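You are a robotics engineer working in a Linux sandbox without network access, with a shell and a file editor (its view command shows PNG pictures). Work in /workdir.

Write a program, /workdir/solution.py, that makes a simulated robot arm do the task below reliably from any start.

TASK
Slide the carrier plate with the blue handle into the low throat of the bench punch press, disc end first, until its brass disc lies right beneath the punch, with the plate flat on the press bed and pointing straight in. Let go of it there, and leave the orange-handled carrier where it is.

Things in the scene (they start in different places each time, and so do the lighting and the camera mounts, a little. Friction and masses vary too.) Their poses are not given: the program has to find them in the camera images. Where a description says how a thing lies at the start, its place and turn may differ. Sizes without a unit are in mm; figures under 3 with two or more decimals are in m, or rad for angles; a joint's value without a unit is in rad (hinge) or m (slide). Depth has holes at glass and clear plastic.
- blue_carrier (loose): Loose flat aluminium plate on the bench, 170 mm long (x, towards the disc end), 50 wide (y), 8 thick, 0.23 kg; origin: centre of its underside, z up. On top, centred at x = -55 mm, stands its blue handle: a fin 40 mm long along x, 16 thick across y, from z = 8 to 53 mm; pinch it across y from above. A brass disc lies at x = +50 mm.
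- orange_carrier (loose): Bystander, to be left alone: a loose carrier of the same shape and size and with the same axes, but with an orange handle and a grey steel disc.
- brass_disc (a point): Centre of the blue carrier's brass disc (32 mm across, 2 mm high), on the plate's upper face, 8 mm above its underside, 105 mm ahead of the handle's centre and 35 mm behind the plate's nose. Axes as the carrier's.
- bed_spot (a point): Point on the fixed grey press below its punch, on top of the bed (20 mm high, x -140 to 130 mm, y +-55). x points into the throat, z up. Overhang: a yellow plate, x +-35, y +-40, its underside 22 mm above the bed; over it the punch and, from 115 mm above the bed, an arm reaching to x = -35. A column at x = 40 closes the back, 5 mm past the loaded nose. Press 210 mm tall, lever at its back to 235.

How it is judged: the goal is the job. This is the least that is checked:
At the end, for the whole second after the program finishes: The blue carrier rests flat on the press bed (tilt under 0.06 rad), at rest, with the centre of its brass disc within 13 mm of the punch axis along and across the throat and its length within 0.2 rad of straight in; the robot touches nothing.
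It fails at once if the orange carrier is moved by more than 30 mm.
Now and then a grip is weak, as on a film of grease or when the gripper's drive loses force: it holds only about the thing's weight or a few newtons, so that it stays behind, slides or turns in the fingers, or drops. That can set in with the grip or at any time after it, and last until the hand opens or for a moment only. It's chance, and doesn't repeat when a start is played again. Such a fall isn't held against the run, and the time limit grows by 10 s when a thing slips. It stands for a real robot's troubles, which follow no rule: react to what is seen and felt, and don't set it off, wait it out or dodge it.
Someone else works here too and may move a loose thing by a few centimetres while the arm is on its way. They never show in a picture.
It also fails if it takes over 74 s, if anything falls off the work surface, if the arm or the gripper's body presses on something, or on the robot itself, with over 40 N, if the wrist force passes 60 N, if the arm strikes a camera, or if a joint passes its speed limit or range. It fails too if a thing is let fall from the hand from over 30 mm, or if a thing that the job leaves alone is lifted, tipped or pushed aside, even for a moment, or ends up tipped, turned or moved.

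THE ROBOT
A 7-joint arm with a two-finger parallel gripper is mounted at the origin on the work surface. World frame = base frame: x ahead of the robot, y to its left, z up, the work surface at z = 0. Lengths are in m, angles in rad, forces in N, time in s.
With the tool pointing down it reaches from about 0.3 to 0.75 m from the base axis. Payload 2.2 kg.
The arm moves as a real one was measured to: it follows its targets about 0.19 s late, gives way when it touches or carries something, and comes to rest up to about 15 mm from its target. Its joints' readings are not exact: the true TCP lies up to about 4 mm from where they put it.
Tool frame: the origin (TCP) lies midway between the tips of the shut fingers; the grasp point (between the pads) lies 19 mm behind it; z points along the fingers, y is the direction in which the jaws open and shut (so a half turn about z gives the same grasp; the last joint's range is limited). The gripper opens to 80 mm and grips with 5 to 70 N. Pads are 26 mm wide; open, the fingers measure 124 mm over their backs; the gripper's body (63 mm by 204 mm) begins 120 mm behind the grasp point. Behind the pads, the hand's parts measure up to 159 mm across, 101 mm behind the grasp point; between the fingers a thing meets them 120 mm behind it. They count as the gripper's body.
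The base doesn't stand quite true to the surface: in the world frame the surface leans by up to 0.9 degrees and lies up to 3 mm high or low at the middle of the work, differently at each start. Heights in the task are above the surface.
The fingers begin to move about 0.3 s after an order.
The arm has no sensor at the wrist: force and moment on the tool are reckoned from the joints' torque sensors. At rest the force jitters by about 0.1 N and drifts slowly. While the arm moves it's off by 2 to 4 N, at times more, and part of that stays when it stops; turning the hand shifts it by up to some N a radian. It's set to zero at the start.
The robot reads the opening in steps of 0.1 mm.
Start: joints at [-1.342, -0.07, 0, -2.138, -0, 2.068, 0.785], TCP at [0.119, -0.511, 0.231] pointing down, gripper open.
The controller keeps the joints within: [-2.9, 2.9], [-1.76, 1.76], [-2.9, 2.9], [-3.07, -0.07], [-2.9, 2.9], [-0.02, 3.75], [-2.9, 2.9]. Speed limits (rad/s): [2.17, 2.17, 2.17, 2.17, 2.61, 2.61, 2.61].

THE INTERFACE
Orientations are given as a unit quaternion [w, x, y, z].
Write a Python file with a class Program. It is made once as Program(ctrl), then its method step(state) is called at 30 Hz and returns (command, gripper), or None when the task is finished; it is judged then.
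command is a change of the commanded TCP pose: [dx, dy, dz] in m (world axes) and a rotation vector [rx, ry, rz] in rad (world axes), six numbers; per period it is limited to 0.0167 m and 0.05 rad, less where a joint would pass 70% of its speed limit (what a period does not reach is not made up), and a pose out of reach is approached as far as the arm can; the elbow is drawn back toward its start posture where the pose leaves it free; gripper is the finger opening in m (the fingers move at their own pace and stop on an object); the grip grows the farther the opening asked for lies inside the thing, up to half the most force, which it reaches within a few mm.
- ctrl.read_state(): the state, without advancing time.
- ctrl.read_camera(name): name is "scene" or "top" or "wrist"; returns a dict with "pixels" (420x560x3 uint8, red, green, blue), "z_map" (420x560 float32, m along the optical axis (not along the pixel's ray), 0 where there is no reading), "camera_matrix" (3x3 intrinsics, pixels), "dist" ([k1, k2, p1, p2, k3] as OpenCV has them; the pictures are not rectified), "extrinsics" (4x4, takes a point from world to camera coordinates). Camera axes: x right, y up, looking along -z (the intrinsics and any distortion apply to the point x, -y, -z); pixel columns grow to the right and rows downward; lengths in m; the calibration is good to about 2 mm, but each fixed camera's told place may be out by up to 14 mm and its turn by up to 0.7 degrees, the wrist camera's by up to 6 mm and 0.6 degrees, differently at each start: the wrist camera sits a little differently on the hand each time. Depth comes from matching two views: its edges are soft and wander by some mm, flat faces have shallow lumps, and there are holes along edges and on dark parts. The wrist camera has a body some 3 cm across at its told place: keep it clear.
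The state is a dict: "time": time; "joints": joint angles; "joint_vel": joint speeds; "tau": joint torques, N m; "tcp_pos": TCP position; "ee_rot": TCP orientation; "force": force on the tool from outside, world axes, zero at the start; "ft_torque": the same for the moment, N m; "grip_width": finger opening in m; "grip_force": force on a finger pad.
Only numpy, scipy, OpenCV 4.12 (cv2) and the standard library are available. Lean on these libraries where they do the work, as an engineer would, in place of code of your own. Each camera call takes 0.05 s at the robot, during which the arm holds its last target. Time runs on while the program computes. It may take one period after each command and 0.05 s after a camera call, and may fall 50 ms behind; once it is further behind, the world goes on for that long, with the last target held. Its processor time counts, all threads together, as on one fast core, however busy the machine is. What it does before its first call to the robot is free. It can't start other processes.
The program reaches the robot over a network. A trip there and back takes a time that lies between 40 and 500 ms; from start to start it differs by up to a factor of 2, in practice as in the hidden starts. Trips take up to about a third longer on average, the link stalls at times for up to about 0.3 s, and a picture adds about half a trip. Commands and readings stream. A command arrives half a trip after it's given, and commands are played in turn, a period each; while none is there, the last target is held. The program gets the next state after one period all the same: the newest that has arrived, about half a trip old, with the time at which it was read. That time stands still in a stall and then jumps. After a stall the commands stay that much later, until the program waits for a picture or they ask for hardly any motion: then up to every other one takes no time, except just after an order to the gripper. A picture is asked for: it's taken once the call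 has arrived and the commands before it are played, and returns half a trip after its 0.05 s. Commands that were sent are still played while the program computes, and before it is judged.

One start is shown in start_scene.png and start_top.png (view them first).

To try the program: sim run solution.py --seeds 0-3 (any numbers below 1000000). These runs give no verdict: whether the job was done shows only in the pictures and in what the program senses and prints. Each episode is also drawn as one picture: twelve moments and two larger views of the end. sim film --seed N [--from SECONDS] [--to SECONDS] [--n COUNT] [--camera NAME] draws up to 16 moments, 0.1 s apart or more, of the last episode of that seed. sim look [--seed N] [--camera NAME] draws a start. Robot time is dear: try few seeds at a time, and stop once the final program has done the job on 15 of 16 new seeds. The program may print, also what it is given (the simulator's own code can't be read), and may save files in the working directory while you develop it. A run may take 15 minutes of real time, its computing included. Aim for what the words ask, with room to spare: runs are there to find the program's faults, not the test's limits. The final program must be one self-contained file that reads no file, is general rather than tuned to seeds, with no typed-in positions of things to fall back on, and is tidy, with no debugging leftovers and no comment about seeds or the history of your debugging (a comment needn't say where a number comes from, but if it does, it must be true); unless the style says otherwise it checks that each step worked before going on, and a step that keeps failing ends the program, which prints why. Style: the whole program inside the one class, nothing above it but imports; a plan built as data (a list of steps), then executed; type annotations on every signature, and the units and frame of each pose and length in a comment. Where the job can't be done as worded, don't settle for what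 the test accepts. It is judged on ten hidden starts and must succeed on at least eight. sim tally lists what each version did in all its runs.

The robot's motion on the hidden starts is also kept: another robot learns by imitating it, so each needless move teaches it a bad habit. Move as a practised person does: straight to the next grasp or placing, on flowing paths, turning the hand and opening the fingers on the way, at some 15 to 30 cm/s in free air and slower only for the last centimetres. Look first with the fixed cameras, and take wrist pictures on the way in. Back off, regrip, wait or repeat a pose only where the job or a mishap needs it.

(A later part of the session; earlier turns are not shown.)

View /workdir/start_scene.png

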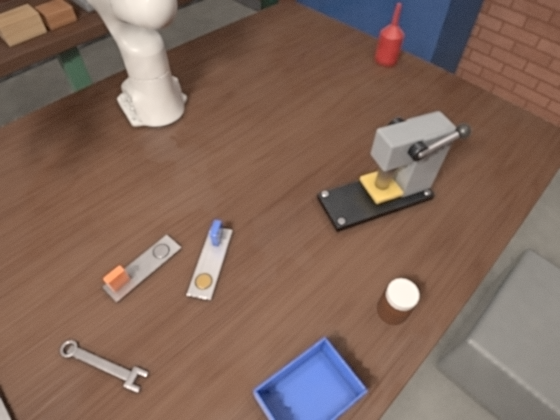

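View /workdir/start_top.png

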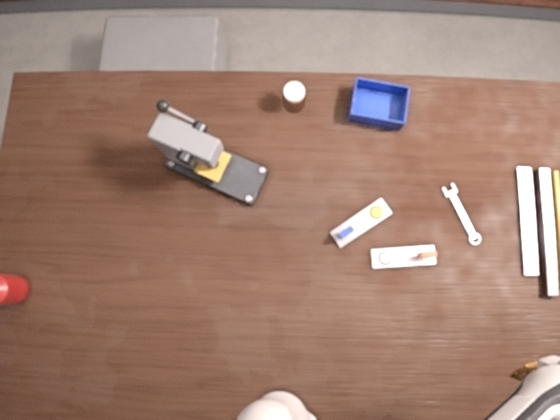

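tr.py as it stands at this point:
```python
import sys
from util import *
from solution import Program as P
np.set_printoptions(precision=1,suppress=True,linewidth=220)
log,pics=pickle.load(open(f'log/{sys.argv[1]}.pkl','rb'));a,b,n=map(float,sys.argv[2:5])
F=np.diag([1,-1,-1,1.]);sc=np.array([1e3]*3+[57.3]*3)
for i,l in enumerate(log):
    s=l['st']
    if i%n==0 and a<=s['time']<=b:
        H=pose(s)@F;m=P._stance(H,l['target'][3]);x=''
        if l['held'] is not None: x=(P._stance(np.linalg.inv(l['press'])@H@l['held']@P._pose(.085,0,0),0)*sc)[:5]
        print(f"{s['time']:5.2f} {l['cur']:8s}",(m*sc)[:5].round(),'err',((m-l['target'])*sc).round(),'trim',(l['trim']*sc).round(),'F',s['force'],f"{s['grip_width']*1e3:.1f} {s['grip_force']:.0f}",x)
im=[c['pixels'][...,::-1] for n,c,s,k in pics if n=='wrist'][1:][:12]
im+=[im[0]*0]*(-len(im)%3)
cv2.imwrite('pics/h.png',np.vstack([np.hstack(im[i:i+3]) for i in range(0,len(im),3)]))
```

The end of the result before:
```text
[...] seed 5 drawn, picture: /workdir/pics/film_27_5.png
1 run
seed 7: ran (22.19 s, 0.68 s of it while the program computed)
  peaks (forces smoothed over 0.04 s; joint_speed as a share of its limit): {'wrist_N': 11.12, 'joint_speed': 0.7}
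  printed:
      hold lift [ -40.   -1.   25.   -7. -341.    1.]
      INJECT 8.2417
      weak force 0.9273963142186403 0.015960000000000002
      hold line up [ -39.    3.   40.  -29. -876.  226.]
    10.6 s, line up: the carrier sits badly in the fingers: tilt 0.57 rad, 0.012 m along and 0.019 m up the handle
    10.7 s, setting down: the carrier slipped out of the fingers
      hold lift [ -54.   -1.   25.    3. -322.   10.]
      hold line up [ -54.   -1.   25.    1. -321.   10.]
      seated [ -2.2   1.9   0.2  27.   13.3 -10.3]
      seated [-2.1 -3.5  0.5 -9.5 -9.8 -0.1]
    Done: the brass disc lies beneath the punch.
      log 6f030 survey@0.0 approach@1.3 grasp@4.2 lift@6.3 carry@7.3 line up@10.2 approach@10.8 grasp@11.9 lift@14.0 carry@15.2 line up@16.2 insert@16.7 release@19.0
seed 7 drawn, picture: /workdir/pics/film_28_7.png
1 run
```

```bash
cd /workdir; python3 tr.py 5825c 6 21 6|cut -c1-180; cp pics/h.png pics/h1.png; python3 tr.py 6f030 8 14.5 4|cut -c1-180; sim film --seed 7 --from 8.3 --to 14.3 --n 16
```

View /workdir/pics/h.png

```text
 6.03 grasp    [ 473. -348.   14.   65.  -19.] err [-3.  3. -1. -0. -1.  0.] trim [ -7. -10.   2.   1.   1.   0.] F [ 1.5 -6.9 -0.7] 29.3 0 
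 6.22 lift     [ 473. -349.   14.   65.  -19.] err [-3.  2. -3. -0. -1.  0.] trim [ -6. -10.   2.   1.   1.   0.] F [ 1.4 -7.  -0.5] 14.2 35 [-365.5  -95.8  -26.9   -3.8   -0.2]
 6.43 lift     [ 473. -349.   14.   65.  -19.] err [ -3.   2. -28.  -0.  -0.   0.] trim [ -6. -11.   2.   1.   1.   0.] F [ 1.3 -6.6 -0.1] 14.2 35 [-365.5  -95.8  -26.9   -3.8   -0
 6.62 lift     [ 473. -349.   15.   65.  -19.] err [ -2.   2. -60.  -0.  -0.   0.] trim [ -5. -11.   2.   1.   1.   0.] F [ 1.4 -6.7 -4.6] 14.2 35 [-365.7  -96.6  -26.1   -3.8   -0
 6.79 lift     [ 474. -354.   24.   65.  -18.] err [ -1.  -3. -59.  -0.   0.  -0.] trim [ -5. -11.   2.   1.   1.   0.] F [ 2.3 -5.8 -6.4] 15.8 3 [-369.7  -98.4  -17.4   -3.6    0.
 7.43 lift     [ 473. -366.   87.   67.  -17.] err [ -3. -14.  -7.   1.   1.  -1.] trim [-4. -5. -0.  0.  1.  1.] F [-0.1 -7.2 -4.7] 16.0 2 [-405.5 -100.3  -13.    -2.4   24.7]
 7.62 lift     [ 472. -366.   87.   67.  -17.] err [ -2.  11. -14.   1.   1.  -1.] trim [-4. -2. -2.  0.  1.  1.] F [-0.  -7.6 -4.7] 16.0 2 [-404.9  -99.6  -13.    -2.4   24.7]
 7.81 lift     [ 470. -363.   88.   66.  -18.] err [-4. 14. 17.  1.  1. -0.] trim [-3.  0. -3.  0.  1.  1.] F [ 0.3 -6.4 -4.9] 16.0 2 [-402.4  -96.2  -10.8   -2.2   24.3]
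 8.03 lift     [ 465. -372.   90.   66.  -18.] err [-9.  5. 49.  0.  1.  0.] trim [-1.  0. -2. -0.  0.  1.] F [ 1.1 -4.9 -0.4] 16.0 2 [-413.   -94.6   -9.5   -2.3   24.4]
 8.10 lift     [ 463. -373.   84.   65.  -18.] err [-11.   4.  63.   0.   1.   1.] trim [ 0.  0. -2. -0.  0.  0.] F [-0.3 -4.4  0.8] 16.0 2 [-414.   -93.2  -14.8   -2.4   24.3]
 8.43 lift     [ 465. -370.   39.   65.  -18.] err [-9.  7. 24. -1.  1.  2.] trim [ 2. -1. -2.  0.  0.  0.] F [ 1.4 -5.8 -1.8] 16.0 2 [-410.3  -93.1  -59.3   -2.4   23.9]
 8.63 lift     [ 467. -368.   22.   65.  -18.] err [-7.  9.  7. -1.  1.  2.] trim [ 4. -3. -1.  0.  0. -0.] F [-0.4 -5.6  7.5] 16.0 4 [-408.   -94.1  -76.3   -2.3   23.9]
 8.83 lift     [ 468. -368.   20.   65.  -18.] err [-7.  8.  5. -0.  1.  1.] trim [ 6. -5. -0.  0.  0. -1.] F [-1.8 -5.3  7.7] 16.0 4 [-407.8  -94.8  -78.    -2.2   23.9]
 9.03 lift     [ 469. -369.   20.   65.  -18.] err [-5.  8.  5. -0.  1.  1.] trim [ 6. -6.  0.  0. -0. -1.] F [-2.6 -5.   6.4] 16.0 3 [-407.7  -96.4  -78.    -2.2   23.9]
 9.19 lift     [ 471. -369.   20.   65.  -18.] err [-3.  7.  5.  0.  0.  1.] trim [ 6. -7. -0.  0. -0. -1.] F [-1.5 -4.   6.7] 16.0 3 [-407.7  -98.5  -77.9   -2.2   23.9]
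 9.43 lift     [ 473. -371.   20.   65.  -18.] err [-1.  6.  5.  0.  0.  1.] trim [ 6. -7. -1.  0. -0. -1.] F [-1.7 -4.1  6.6] 16.0 3 
 9.62 lift     [ 474. -371.   20.   65.  -18.] err [0. 5. 5. 0. 0. 0.] trim [ 6. -7. -1.  0. -0. -1.] F [-1.7 -3.8  7. ] 16.0 3 
 9.82 lift     [ 475. -372.   20.   65.  -18.] err [1. 5. 5. 0. 0. 0.] trim [ 6. -7. -1.  0. -0. -1.] F [-1.5 -3.2  6.8] 16.0 3 
10.03 lift     [ 475. -373.   17.   65.  -18.] err [ 1.  4. -0.  0.  0.  0.] trim [ 6. -8. -1.  0. -0. -1.] F [ 0.9 -5.3  1.4] 24.5 0 
10.22 lift     [ 475. -373.   10.   65.  -18.] err [  1.   4. -31.  -0.   0.   0.] trim [ 6. -9. -0.  0. -0. -1.] F [ 2.  -5.4  0.5] 42.4 0 
10.43 lift     [ 476. -374.   10.   65.  -18.] err [  2.   3. -65.  -0.   0.   0.] trim [  6. -10.   1.   0.  -0.  -1.] F [ 0.5 -3.8 -1.5] 49.9 0 
10.61 lift     [ 479. -379.   20.   65.  -18.] err [  5.  -2. -64.   0.   0.  -0.] trim [ 4. -9.  2.  0. -0. -1.] F [ 0.4 -4.4 -4.3] 50.0 0 
11.28 grasp    [ 488. -381.  103.   68.  -18.] err [10. -9.  5.  1. -0. -2.] trim [ 2. -7.  1.  0. -0. -1.] F [ 0.6 -6.3 -1.7] 50.0 0 
11.51 grasp    [ 490. -379.  104.   68.  -18.] err [12. -8. 25.  1. -0. -2.] trim [-1. -5. -2. -1. -0.  0.] F [ 0.9 -6.  -2.6] 50.0 0 
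11.71 grasp    [ 487. -376.  100.   68.  -18.] err [10. -5. 53.  1. -0. -1.] trim [-4. -4. -3. -1. -0.  0.] F [ 1.7 -6.   1.5] 50.0 0 
11.91 grasp    [ 478. -369.   76.   67.  -19.] err [ 1.  2. 52.  0. -1.  0.] trim [-4. -4. -3. -1. -0.  0.] F [ 0.9 -5.7  0.1] 50.0 0 
12.11 grasp    [ 474. -367.   45.   66.  -19.] err [-3.  4. 29. -1. -1.  1.] trim [-3. -5. -3. -1. -0.  0.] F [ 1.7 -6.3  0.4] 50.0 0 
12.28 grasp    [ 473. -367.   23.   65.  -19.] err [-4.  4.  8. -1. -1.  1.] trim [-2. -6. -3. -1.  0.  0.] F [ 0.2 -6.7  0. ] 50.0 0 
12.50 grasp    [ 473. -368.    9.   65.  -19.] err [-4.  3. -6. -1. -1.  1.] trim [-2. -6. -3. -1.  0.  0.] F [ 0.5 -5.3 -0.5] 50.0 0 
12.71 grasp    [ 474. -368.    8.   65.  -18.] err [-3.  3. -7. -1. -1.  1.] trim [-2. -6. -3. -1.  0.  0.] F [-1.2 -5.9  0.7] 50.0 0 
12.91 grasp    [ 474. -368.    8.   65.  -18.] err [-3.  3. -7. -1. -0.  1.] trim [-2. -6. -3. -1.  0.  0.] F [-0.8 -5.5  0.3] 40.7 0 
13.11 grasp    [ 474. -368.    8.   65.  -18.] err [-3.  3. -7. -1. -0.  1.] trim [-2. -6. -3. -1.  0.  0.] F [-1.2 -5.7  0.4] 21.0 0 
13.25 lift     [ 474. -368.    8.   65.  -18.] err [ -2.   2. -14.  -1.  -0.   1.] trim [-2. -6. -1. -0.  0. -0.] F [-1.5 -5.9  1.2] 14.4 35 [-383.1 -103.6  -32.8   -3.4   -0.2]
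13.49 lift     [ 474. -368.    8.   65.  -18.] err [ -2.   2. -47.  -1.  -0.   1.] trim [-1. -7.  1.  0.  0. -0.] F [-1.4 -5.8  1. ] 14.4 35 [-383.1 -103.6  -32.8   -3.4   -0.2]
13.70 lift     [ 476. -370.   11.   65.  -18.] err [ -1.   1. -69.  -1.   0.   0.] trim [-1. -7.  2.  0.  0. -0.] F [-0.8 -5.3 -5.5] 14.4 35 [-383.7 -105.   -30.3   -3.4   -0.1]
14.32 carry    [ 480. -382.   86.   67.  -18.] err [  4. -14.   4.   0.   1.  -1.] trim [-1. -5.  1.  0.  0. -0.] F [ 1.3 -5.1 -5.6] 14.4 35 [-396.6 -113.1   50.4   -2.4    0.9]
14.51 carry    [ 479. -382.   86.   67.  -18.] err [ 15. -46.   4.   0.   1.  -1.] trim [-2. -2. -2.  0.  0.  0.] F [ 1.  -5.1 -5.3] 14.4 35 [-396.4 -112.2   50.2   -2.3    0.8]
14.72 carry    [ 476. -376.   81.   67.  -18.] err [ 23. -95.  -0.  -0.   0.  -1.] trim [-2. -0. -2.  0.  0.  0.] F [-0.1 -8.9 -2.2] 14.4 35 [-392.  -106.4   46.1   -2.2    0.5]
14.89 carry    [ 472. -351.   71.   67.  -19.] err [  23. -126.   -9.   -0.   -0.    0.] trim [-2. -1. -1. -0.  0.  0.] F [ 0.3 -7.9 -1.9] 14.4 35 [-369.7  -92.1   37.6   -1.4   -0
15.09 carry    [ 468. -297.   67.   68.  -19.] err [  15. -127.  -12.   -1.   -1.    1.] trim [-2. -1.  0. -0.  0.  0.] F [-0.2 -6.6 -4.3] 14.5 31 [-320.3  -68.    35.3   -1.    -0
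15.26 carry    [ 465. -246.   70.   68.  -20.] err [  -0. -132.   -9.   -0.   -1.    1.] trim [-3. -1.  1. -0.  0.  0.] F [ 0.5 -5.6 -3.4] 14.4 35 [-274.3  -45.4   37.9   -0.6   -0
15.50 carry    [ 463. -175.   73.   68.  -19.] err [ -22. -111.   -5.   -0.   -1.    1.] trim [-3. -1.  1. -0.  0.  0.] F [ 0.  -7.5 -3. ] 14.4 35 [-208.3  -17.    40.7   -0.1   -0
15.69 carry    [ 464. -133.   74.   69.  -19.] err [-33. -94.  -4.  -0.  -0.   1.] trim [-3. -1.  2. -0.  0.  0.] F [-0.2 -8.8 -3.1] 14.4 35 [-168.5   -2.6   41.     0.1   -0.5]
16.32 line up  [494. -33.  75.  69. -18.] err [ 2.  4. -2.  0.  1.  0.] trim [-3. -3.  2. -0.  0. -0.] F [ 1.4 -7.1 -4.4] 14.4 35 [-70.4   5.6  19.1   0.4   8.7]
16.57 line up  [494. -36.  75.  68. -18.] err [25. -6. -2. -0.  1.  0.] trim [-3. -5.  3. -0. -0. -0.] F [ 2.7 -5.4 -4. ] 14.4 35 [-73.6   3.7  19.   -0.    8.7]
16.77 line up  [490. -37.  74.  68. -19.] err [ 51. -14.  -4.  -1.   0.   1.] trim [-2. -5.  3.  0. -0. -0.] F [ 2.9 -7.8 -1.2] 14.4 35 [-75.    5.6  18.3  -0.6   8.3]
16.98 line up  [472. -33.  71.  68. -19.] err [ 62. -17.  -6.  -1.  -0.   1.] trim [-2. -5.  5.  0.  0. -1.] F [ 2.8 -6.1 -2.8] 14.4 35 [-77.6  25.3  16.7  -0.2   7.8]
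17.16 line up  [447. -26.  71.  68. -19.] err [ 66. -18.  -7.  -0.  -0.   1.] trim [-2. -4.  5.  0.  0. -1.] F [ 2.6 -6.1 -2.5] 14.4 35 [-80.2  51.9  16.6   0.3   7.7]
17.37 line up  [419. -19.  73.  69. -19.] err [ 38. -10.  25.  -0.  -0.   1.] trim [-2. -4.  6.  0.  0. -1.] F [ 2.3 -4.9 -3.3] 14.4 35 [-83.4  81.3  17.9   0.4   7.9]
17.57 line up  [389. -12.  72.  69. -19.] err [ 8. -4. 48. -0.  0.  1.] trim [-1. -4.  6.  0.  0. -1.] F [ 1.9 -6.1 -2.5] 14.4 35 [-87.7 110.8  16.5   0.4   8.2]
17.75 line up  [377. -10.  58.  69. -18.] err [-4. -2. 44. -0.  0.  0.] trim [ 1. -5.  5.  0.  0. -1.] F [ 0.7 -5.4 -2.8] 14.4 35 [-90.8 122.1   2.1   0.    8.6]
17.96 line up  [378. -11.  39.  69. -18.] err [-3. -3. 26.  0.  0. -1.] trim [ 3. -4.  5.  0. -0. -1.] F [ 1.2 -4.2 -2.4] 14.4 35 [-91.6 119.9 -16.9  -0.3   8.6]
18.17 line up  [378. -12.  25.  69. -19.] err [-3. -4. 12.  0.  0. -1.] trim [ 4. -3.  5.  0. -0. -1.] F [-2.  -7.7  3.8] 14.4 35 [-92.2 119.3 -30.3  -0.4   8.4]
18.34 line up  [382. -12.  25.  69. -19.] err [ 1. -4. 11.  0. -0. -1.] trim [ 3. -3.  5.  0. -0. -0.] F [-2.7 -6.5  4.2] 14.4 35 [-90.8 115.8 -30.4  -0.2   8.1]
18.57 line up  [384. -12.  25.  69. -19.] err [ 3. -3. 11.  0. -0. -1.] trim [ 2. -2.  4.  0.  0. -0.] F [-2.6 -6.5  3.7] 14.4 35 [-89.  113.9 -29.9  -0.1   8. ]
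18.77 line up  [385. -11.  25.  69. -19.] err [ 4. -3. 11.  0. -0. -1.] trim [ 1. -2.  3.  0.  0. -0.] F [-3.  -6.9  3.9] 14.4 35 
18.97 line up  [385. -11.  24.  69. -19.] err [ 4. -3. 11.  0. -0. -1.] trim [ 1. -2.  3.  0.  0. -0.] F [-2.6 -7.1  3.9] 14.4 35 
19.15 line up  [385. -11.  24.  69. -19.] err [ 4. -3. 11.  0. -0. -1.] trim [ 1. -2.  3.  0.  0. -0.] F [-2.6 -7.2  4.3] 14.4 35 
19.37 line up  [384. -10.  23.  69. -19.] err [ 3. -2.  7.  0. -0. -1.] trim [ 1. -2.  2.  0.  0.  0.] F [ 0.6 -5.8  0.5] 22.1 0 
19.54 line up  [382.  -9.  20.  69. -19.] err [  1.  -0. -20.   0.  -0.  -0.] trim [ 0. -2. -1. -0.  0.  0.] F [ 2.2 -7.3  1.3] 39.1 0 
19.74 line up  [382.  -9.  20.  69. -19.] err [  0.  -0. -55.   0.  -0.  -0.] trim [ 0. -2. -1. -0.  0.  0.] F [ 3.  -6.5  2.4] 49.7 0 
19.98 line up  [378. -11.  25.  69. -18.] err [ -3.  -3. -58.   1.   1.   1.] trim [ 1. -1. -1. -0.  0.  0.] F [ 1.  -6.1 -3.2] 50.0 0 
20.18 grasp    [381.  -9.  55.  69. -18.] err [ -1.   0. -49.  -0.  -0.   2.] trim [ 1. -1. -1. -0. -0. -0.] F [ 1.1 -4.8 -0.5] 50.0 0 
20.83 grasp    [390. -10. 103.  70. -18.] err [ 7.  2. 15.  1. -0. -1.] trim [-2. -0. -2. -1.  0.  0.] F [ 0.6 -6.7 -1. ] 50.0 0 
 8.09 carry    [ 619. -147.   81.  -76.  -18.] err [ 80. -84. -12. -30.   1.  -0.] trim [-1. -2.  2.  0.  0.  0.] F [ 1.1 -1.6 -2.8] 14.0 35 [-433.5 -371.4   33.4 -141.1    1.5]
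 8.24 carry    [ 603. -117.   81.  -69.  -18.] err [ 78. -74. -13. -32.   1.  -0.] trim [-1. -2.  3. -0.  0.  0.] F [ 1.7 -2.2 -3.4] 14.0 35 [-402.7 -355.5   33.7 -133.7    1.1]
 8.37 carry    [585. -92.  82. -60. -19.] err [ 73. -66. -12. -34.   1.  -0.] trim [-1. -2.  3. -0.  0.  0.] F [ 3.6 -0.6 -2.5] 14.0 35 [-373.  -339.9   34.9 -125.5    1. ]
 8.50 carry    [564. -68.  84. -51. -18.] err [ 63. -56. -11. -33.   1.  -0.] trim [-2. -3.  4. -0.  0.  0.] F [-0.5 -0.9 -1.6] 14.0 35 [-342.  -321.7   36.5 -116.     1.1]
 8.63 carry    [545. -49.  85. -41. -19.] err [ 52. -49.  -9. -30.   1.  -0.] trim [-2. -3.  4. -0.  0.  0.] F [-0.6 -0.7 -2.2] 14.0 35 [-313.5 -303.7   38.5 -106.3    0.9]
 8.78 carry    [526. -32.  86. -32. -19.] err [ 40. -41.  -9. -26.   1.   0.] trim [-3. -3.  4. -0. -0.  0.] F [-0.1 -1.3 -1.4] 14.0 35 [-284.8 -283.3   39.2  -96.7    1. ]
 8.88 carry    [513. -19.  87. -25. -18.] err [ 34. -37.  -8. -25.   2.   0.] trim [-3. -3.  4. -0. -0.  0.] F [-0.3 -0.7 -2.4] 15.8 3 [-263.3 -267.5   39.6  -89.7    1.1]
 9.02 carry    [502.  -7.  89. -17. -19.] err [ 29. -33.  -6. -23.   1.   1.] trim [-3. -4.  5. -0. -0.  0.] F [-1.1  1.8 -0.9] 16.0 1 [-240.6 -250.7   42.   -82.1    0.9]
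 9.16 carry    [491.   2.  90. -10. -19.] err [ 25. -31.  -5. -21.   1.   0.] trim [-3. -4.  5. -0. -0.  0.] F [-1.2  0.8 -1.6] 16.0 1 [-221.6 -234.4   43.9  -75.2    0.8]
 9.30 carry    [483.  10.  92.  -4. -19.] err [ 22. -31.  -3. -20.   1.   0.] trim [-2. -4.  5. -0. -0.  0.] F [-2.3 -1.  -1.6] 16.0 1 [-204.8 -219.4   45.5  -68.9    0.6]
 9.43 carry    [476.  17.  92.   2. -19.] err [ 22. -33.  -3. -21.   1.   0.] trim [-2. -4.  6. -0. -0.  0.] F [-2.4 -0.5 -1.4] 16.0 1 [-190.5 -205.3   46.4  -63.4    0.6]
 9.57 carry    [469.  24.  92.   8. -19.] err [ 22. -35.  -3. -23.   1.   0.] trim [-2. -3.  6. -0. -0.  0.] F [-1.8  1.2 -1.5] 16.0 1 [-176.2 -189.    46.1  -57.6    0.6]
 9.70 carry    [462.  31.  91.  13. -19.] err [ 23. -40.  -4. -26.   1.   0.] trim [-2. -3.  6. -0. -1.  0.] F [-1.8 -2.   0.1] 16.0 1 [-163.5 -173.3   45.2  -52.4    0.6]
 9.84 carry    [455.  39.  91.  19. -19.] err [ 26. -44.  -5. -30.   1.   0.] trim [-1. -3.  6. -0. -1.  0.] F [-1.4 -2.1 -0.8] 16.0 1 [-148.5 -155.1   45.5  -46.2    0.3]
 9.97 carry    [449.  48.  91.  26. -19.] err [ 29. -47.  -5. -32.   1.  -0.] trim [-1. -2.  7. -0. -1.  0.] F [-1.7 -0.6 -1.8] 16.0 1 [-133.5 -134.9   45.8  -39.5    0.3]
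10.10 carry    [443.  58.  93.  33. -19.] err [ 29. -44.  -3. -31.   1.  -0.] trim [-1. -2.  7. -0. -1.  0.] F [-3.6 -0.8 -2.1] 16.0 1 [-117.3 -112.7   48.   -32.1    0.1]
10.21 carry    [438.  67.  95.  40. -20.] err [ 25. -37.  -1. -25.   1.  -1.] trim [-1. -2.  7. -0. -1.  0.] F [-0.9 -5.3 -4.6] 16.1 21 [-103.9  -91.2   51.3  -25.    -0.3]
10.78 approach [444.  71. 107.  62. -21.] err [ 30. -30.  10.  -2.  -0.  -4.] trim [-2. -1.  6. -1. -1.  1.] F [  3.1 -10.5  -0.6] 19.4 36 
10.94 approach [444.  72. 107.  62. -21.] err [ 25. -12.   4.   3.  -1.  -4.] trim [-4.  1.  4. -2. -1.  1.] F [ 4.2 -9.9 -0.9] 19.4 36 
11.06 approach [444.  72. 107.  62. -21.] err [16. 19. -3. 12. -2. -5.] trim [-5.  2.  3. -2. -1.  2.] F [ 4.3 -9.2 -1.7] 19.6 36 
11.20 approach [444.  71. 107.  62. -21.] err [11. 35. -2. 14. -3. -4.] trim [-6.  3.  3. -2. -0.  2.] F [ 5.5 -7.5 -3.3] 19.4 36 
11.34 grasp    [439.  67. 108.  58. -20.] err [ 7. 32. -1. 10. -2. -3.] trim [-7.  3.  3. -3. -0.  2.] F [ 0.3 -1.7 -0.8] 23.3 0 
12.13 grasp    [433.  32. 110.  47. -19.] err [ 6. -6.  6.  3. -1.  0.] trim [-7.  4.  3. -2. -0.  2.] F [-2.  -1.3 -0.2] 50.0 0 
12.27 grasp    [433.  32. 110.  47. -19.] err [ 18. -10.  19.  11.  -1.   0.] trim [-7.  5.  2. -2. -0.  2.] F [-1.8 -1.3 -0.5] 50.0 0 
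12.40 grasp    [431.  34. 109.  46. -19.] err [ 26. -12.  36.  16.  -0.   1.] trim [-7.  6.  2. -2. -0.  2.] F [-2.7 -2.7  0.1] 50.0 0 
12.53 grasp    [425.  41. 105.  43. -18.] err [23. -7. 52. 15.  0.  1.] trim [-7.  5.  2. -2. -0.  2.] F [-1.6 -1.6  1.7] 50.0 0 
12.66 grasp    [417.  47.  96.  37. -18.] err [16. -1. 57. 10.  0.  2.] trim [-7.  5.  2. -2. -0.  1.] F [0.3 1.2 2.5] 50.0 0 
12.79 grasp    [403.  53.  80.  31. -18.] err [ 1.  6. 51.  4.  0.  2.] trim [-6.  4.  1. -1. -0.  1.] F [-1.7  0.5  1.6] 50.0 0 
12.92 grasp    [395.  55.  66.  28. -19.] err [-7.  8. 41.  1. -0.  2.] trim [-5.  3.  0. -1. -0.  1.] F [-3.4  0.8  1.5] 50.0 0 
13.07 grasp    [392.  59.  51.  26. -19.] err [-9. 11. 28. -2. -1.  3.] trim [-4.  2. -0. -1. -0.  1.] F [-2.7  0.3  2.5] 50.0 0 
13.19 grasp    [389.  60.  40.  25. -19.] err [-12.  12.  16.  -2.  -1.   3.] trim [-4.  2. -0. -1. -0.  1.] F [-2.2 -0.4  2.3] 50.0 0 
13.33 grasp    [389.  58.  31.  25. -19.] err [-12.  11.   8.  -2.  -0.   3.] trim [-4.  2. -0. -1. -0.  1.] F [-3.8 -0.4  1.8] 50.0 0 
13.46 grasp    [391.  58.  28.  26. -19.] err [-10.  10.   5.  -1.  -0.   2.] trim [-4.  2. -0. -1. -0.  1.] F [-3.5  0.2  2.1] 50.0 0 
13.54 grasp    [393.  57.  28.  26. -19.] err [-8.  9.  4. -1. -0.  2.] trim [-4.  2. -0. -1. -0.  1.] F [-3.6  0.1  1.7] 50.0 0 
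13.74 grasp    [395.  54.  28.  26. -19.] err [-6.  7.  4. -1. -0.  2.] trim [-4.  2. -0. -1. -0.  1.] F [-4.   0.5  0.9] 42.3 0 
13.86 grasp    [395.  54.  28.  26. -19.] err [-6.  6.  4. -1. -0.  2.] trim [-4.  2. -0. -1. -0.  1.] F [-3.8  0.2  0.8] 31.0 0 
13.99 grasp    [395.  54.  28.  26. -19.] err [-6.  6.  4. -1. -0.  2.] trim [-4.  2. -0. -1. -0.  1.] F [-3.6  0.7  0.5] 17.7 0 
14.12 lift     [396.  53.  28.  26. -19.] err [-6.  5.  1. -1. -0.  2.] trim [-2.  0. -1. -0.  0.  0.] F [-3.3  0.7  0.4] 14.2 35 [-142.1  -90.9  -12.   -39.    -0.6]
14.21 lift     [396.  53.  28.  26. -19.] err [-6.  5. -8. -1. -0.  2.] trim [-1. -1. -2. -0.  0.  0.] F [-3.4  0.3  0.4] 14.2 35 [-142.1  -90.9  -12.   -39.    -0.6]
14.39 lift     [396.  53.  28.  26. -19.] err [ -5.   5. -21.  -1.  -0.   2.] trim [-0. -2. -2.  0.  0. -0.] F [-3.9 -0.4 -1.8] 14.2 35 [-142.   -91.   -11.8  -39.    -0.6]
picture: /workdir/pics/part_0_7.png
```

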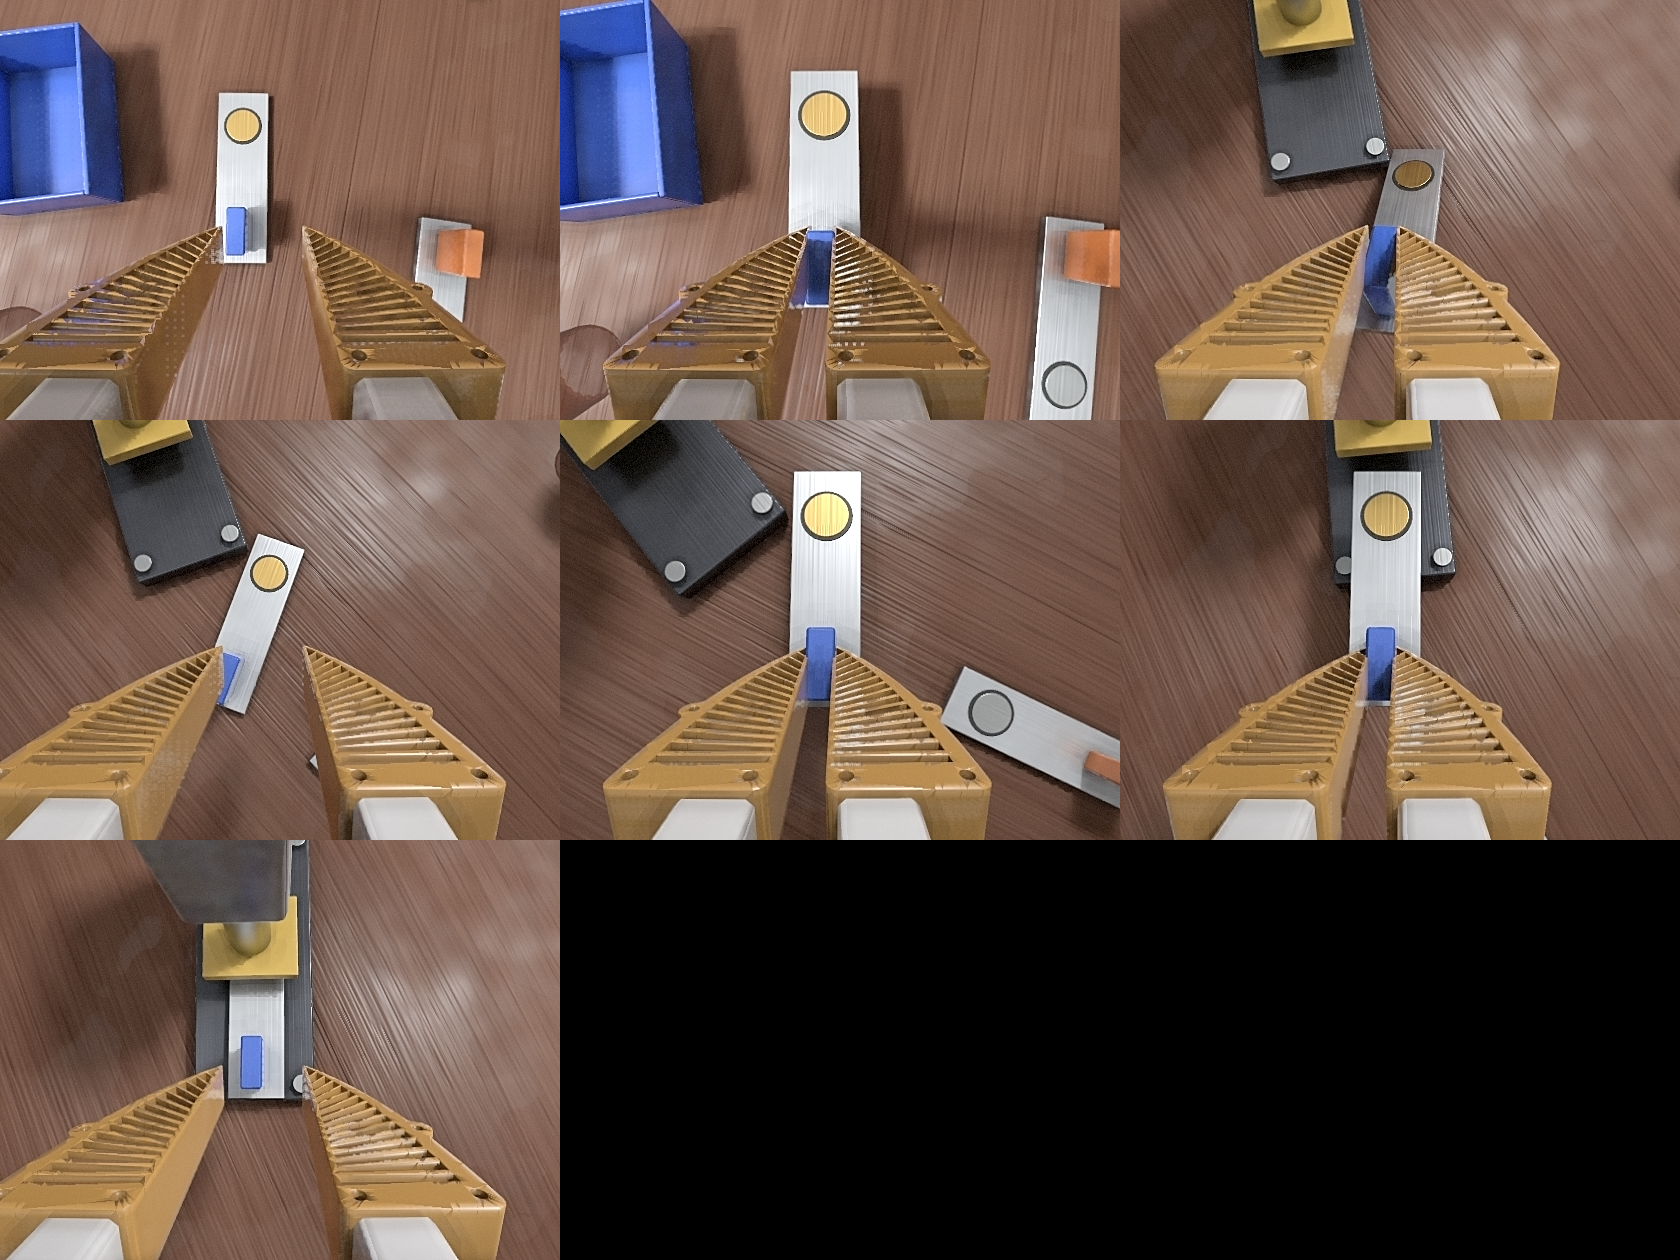

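```bash
cd /workdir; sim tally | tail -4; sim film --seed 5 --from 14.6 --to 16.1 --n 16 --camera wrist
```

```text
version 8, dev.py: 1 runs, on seeds 5; peak wrist force 4 N, highest fall 0 mm, largest shift of a thing to be left alone 0 mm
version 9, dev.py: 1 runs, on seeds 5; peak wrist force 7 N, highest fall 1 mm, largest shift of a thing to be left alone 0 mm
version 10, dev.py: 1 runs, on seeds 7; peak wrist force 11 N, highest fall 21 mm, largest shift of a thing to be left alone 0 mm
The program as it stands hasn't run.
picture: /workdir/pics/part_1_5.png
```

View /workdir/pics/part_1_5.png

```bash
cd /workdir; python3 tr.py 5825c 14.8 15.7 1|cut -c1-200
```

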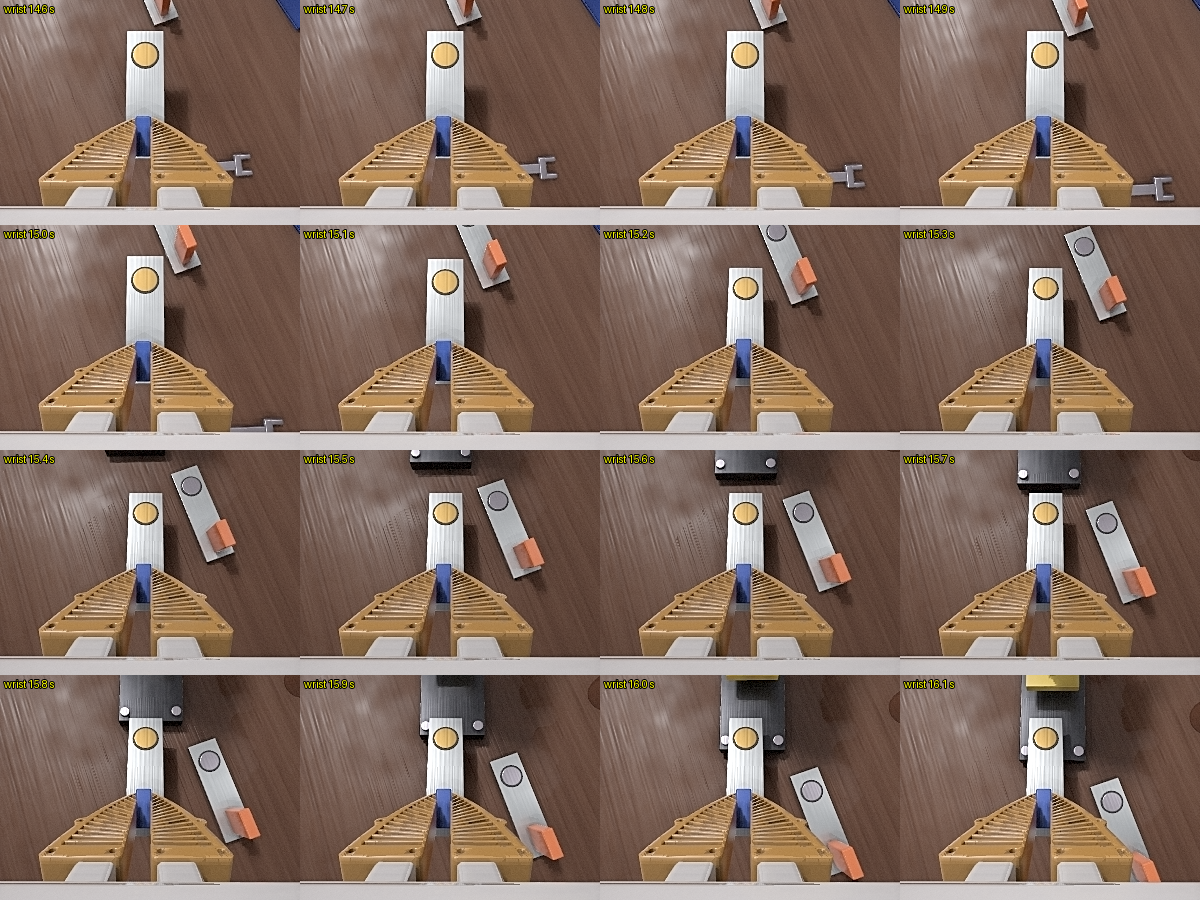

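```text
14.81 carry    [ 474. -366.   76.   67.  -18.] err [  24. -113.   -5.   -0.    0.   -0.] trim [-2. -0. -1. -0.  0.  0.] F [-0.3 -9.1 -1. ] 14.4 35 [-383.   -99.5   41.6   -1.7    0.2]
14.84 carry    [ 473. -361.   74.   67.  -19.] err [  24. -117.   -7.   -0.    0.   -0.] trim [-2. -1. -1. -0.  0.  0.] F [ 0.1 -8.1 -1.2] 14.4 35 [-378.4  -96.6   39.8   -1.5    0.2]
14.86 carry    [ 472. -358.   73.   67.  -19.] err [  23. -123.   -7.   -0.    0.    0.] trim [-2. -1. -1. -0.  0.  0.] F [ 0.7 -7.5 -1.4] 14.4 35 [-375.7  -95.1   39.    -1.5    0.1]
14.89 carry    [ 472. -351.   71.   67.  -19.] err [  23. -126.   -9.   -0.   -0.    0.] trim [-2. -1. -1. -0.  0.  0.] F [ 0.3 -7.9 -1.9] 14.4 35 [-369.7  -92.1   37.6   -1.4   -0. ]
14.93 carry    [ 472. -343.   70.   67.  -19.] err [  22. -127.  -10.   -0.   -0.    0.] trim [-2. -1. -0. -0.  0.  0.] F [ 0.3 -9.9 -2.4] 14.4 35 [-362.6  -88.8   36.6   -1.4   -0.2]
14.97 carry    [ 471. -333.   69.   67.  -19.] err [  21. -126.  -11.   -0.   -0.    0.] trim [-2. -1. -0. -0.  0.  0.] F [-0.3 -7.7 -2.2] 14.4 35 [-353.   -84.2   35.7   -1.3   -0.4]
15.01 carry    [ 470. -321.   68.   67.  -19.] err [  20. -124.  -12.   -0.   -1.    0.] trim [-2. -1. -0. -0.  0.  0.] F [-0.1 -8.4 -3.4] 14.4 35 [-342.5  -79.1   35.2   -1.2   -0.5]
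15.04 carry    [ 469. -312.   67.   67.  -19.] err [  18. -124.  -12.   -0.   -1.    1.] trim [-2. -1.  0. -0.  0.  0.] F [ 0.2 -7.5 -2.6] 14.4 35 [-333.8  -74.7   35.1   -1.1   -0.6]
15.07 carry    [ 469. -304.   67.   67.  -19.] err [  17. -126.  -12.   -1.   -1.    1.] trim [-2. -1.  0. -0.  0.  0.] F [ 0.2 -7.6 -4. ] 14.4 35 [-327.1  -71.3   35.1   -1.1   -0.7]
15.09 carry    [ 468. -297.   67.   68.  -19.] err [  15. -127.  -12.   -1.   -1.    1.] trim [-2. -1.  0. -0.  0.  0.] F [-0.2 -6.6 -4.3] 14.5 31 [-320.3  -68.    35.3   -1.    -0.8]
15.12 carry    [ 468. -287.   68.   68.  -20.] err [  13. -126.  -12.   -1.   -1.    1.] trim [-3. -1.  1. -0.  0.  0.] F [-0.5 -8.6 -3. ] 14.8 25 [-310.9  -63.5   35.9   -0.9   -0.9]
15.18 carry    [ 466. -272.   68.   68.  -20.] err [  10. -121.  -11.   -0.   -1.    1.] trim [-3. -1.  1. -0.  0.  0.] F [ 0.3 -7.1 -3.7] 14.4 35 [-297.3  -56.6   36.5   -0.7   -0.9]
15.22 carry    [ 465. -259.   69.   68.  -20.] err [   7. -117.  -10.   -0.   -1.    1.] trim [-3. -1.  1. -0.  0.  0.] F [-1.1 -7.6 -4. ] 14.4 35 [-285.8  -51.    37.2   -0.7   -0.9]
15.25 carry    [ 465. -249.   70.   68.  -20.] err [   5. -116.   -9.   -0.   -1.    1.] trim [-3. -1.  1. -0.  0.  0.] F [-0.2 -6.2 -2.1] 14.4 35 [-276.6  -46.5   37.7   -0.6   -0.9]
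15.26 carry    [ 465. -246.   70.   68.  -20.] err [   2. -123.   -9.   -0.   -1.    1.] trim [-3. -1.  1. -0.  0.  0.] F [ 0.5 -5.6 -3.4] 14.4 35 [-274.3  -45.4   37.9   -0.6   -0.9]
15.26 carry    [ 465. -246.   70.   68.  -20.] err [  -0. -132.   -9.   -0.   -1.    1.] trim [-3. -1.  1. -0.  0.  0.] F [ 0.5 -5.6 -3.4] 14.4 35 [-274.3  -45.4   37.9   -0.6   -0.9]
15.26 carry    [ 465. -246.   70.   68.  -20.] err [  -3. -140.   -9.   -1.   -1.    1.] trim [-3. -1.  1. -0.  0.  0.] F [ 0.5 -5.6 -3.4] 14.4 35 [-274.3  -45.4   37.9   -0.6   -0.9]
15.38 carry    [ 463. -209.   72.   68.  -20.] err [  -8. -112.   -7.   -0.   -1.    1.] trim [-3. -1.  1. -0.  0.  0.] F [ 0.7 -7.3 -4.9] 14.4 35 [-240.   -29.6   39.8   -0.3   -0.9]
15.42 carry    [ 462. -199.   72.   68.  -20.] err [ -11. -111.   -6.   -0.   -1.    1.] trim [-3. -1.  1. -0.  0.  0.] F [ 0.9 -7.2 -4. ] 14.4 35 [-230.9  -25.8   40.2   -0.3   -0.9]
15.45 carry    [ 462. -189.   72.   68.  -20.] err [ -15. -110.   -6.   -0.   -1.    1.] trim [-3. -1.  1. -0.  0.  0.] F [ 0.1 -7.4 -3.6] 14.4 35 [-221.8  -22.1   40.4   -0.2   -0.9]
15.48 carry    [ 462. -180.   73.   68.  -20.] err [ -18. -109.   -5.   -0.   -1.    1.] trim [-3. -1.  1. -0.  0.  0.] F [ 0.1 -6.9 -2.8] 14.4 35 [-212.7  -18.6   40.6   -0.2   -0.8]
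15.50 carry    [ 463. -175.   73.   68.  -19.] err [ -22. -111.   -5.   -0.   -1.    1.] trim [-3. -1.  1. -0.  0.  0.] F [ 0.  -7.5 -3. ] 14.4 35 [-208.3  -17.    40.7   -0.1   -0.8]
15.53 carry    [ 463. -166.   73.   68.  -19.] err [ -25. -109.   -5.   -0.   -1.    1.] trim [-3. -1.  1. -0.  0.  0.] F [ 1.4 -6.1 -3.4] 14.4 35 [-200.   -13.7   40.7   -0.    -0.7]
15.57 carry    [ 463. -156.   73.   69.  -19.] err [ -27. -105.   -5.   -0.   -0.    1.] trim [-3. -1.  1. -0.  0.  0.] F [ 1.5 -5.6 -4.5] 14.4 35 [-190.9   -9.9   40.7    0.1   -0.6]
15.61 carry    [ 463. -149.   73.   69.  -19.] err [ -30. -102.   -4.   -0.   -0.    1.] trim [-3. -1.  1. -0.  0.  0.] F [ 0.3 -5.9 -4.3] 14.4 35 [-184.4   -7.4   40.8    0.1   -0.6]
15.63 carry    [ 463. -144.   73.   69.  -19.] err [ -31. -101.   -4.   -0.   -0.    1.] trim [-3. -1.  1. -0.  0.  0.] F [-0.3 -7.3 -3.8] 14.4 35 [-179.7   -5.8   40.8    0.1   -0.5]
15.67 carry    [ 463. -138.   74.   69.  -19.] err [-33. -97.  -4.  -0.  -0.   1.] trim [-3. -1.  2. -0.  0.  0.] F [ 0.4 -8.4 -3.1] 14.4 35 [-173.4   -3.9   40.9    0.1   -0.5]
15.69 carry    [ 464. -133.   74.   69.  -19.] err [-33. -94.  -4.  -0.  -0.   1.] trim [-3. -1.  2. -0.  0.  0.] F [-0.2 -8.8 -3.1] 14.4 35 [-168.5   -2.6   41.     0.1   -0.5]
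```

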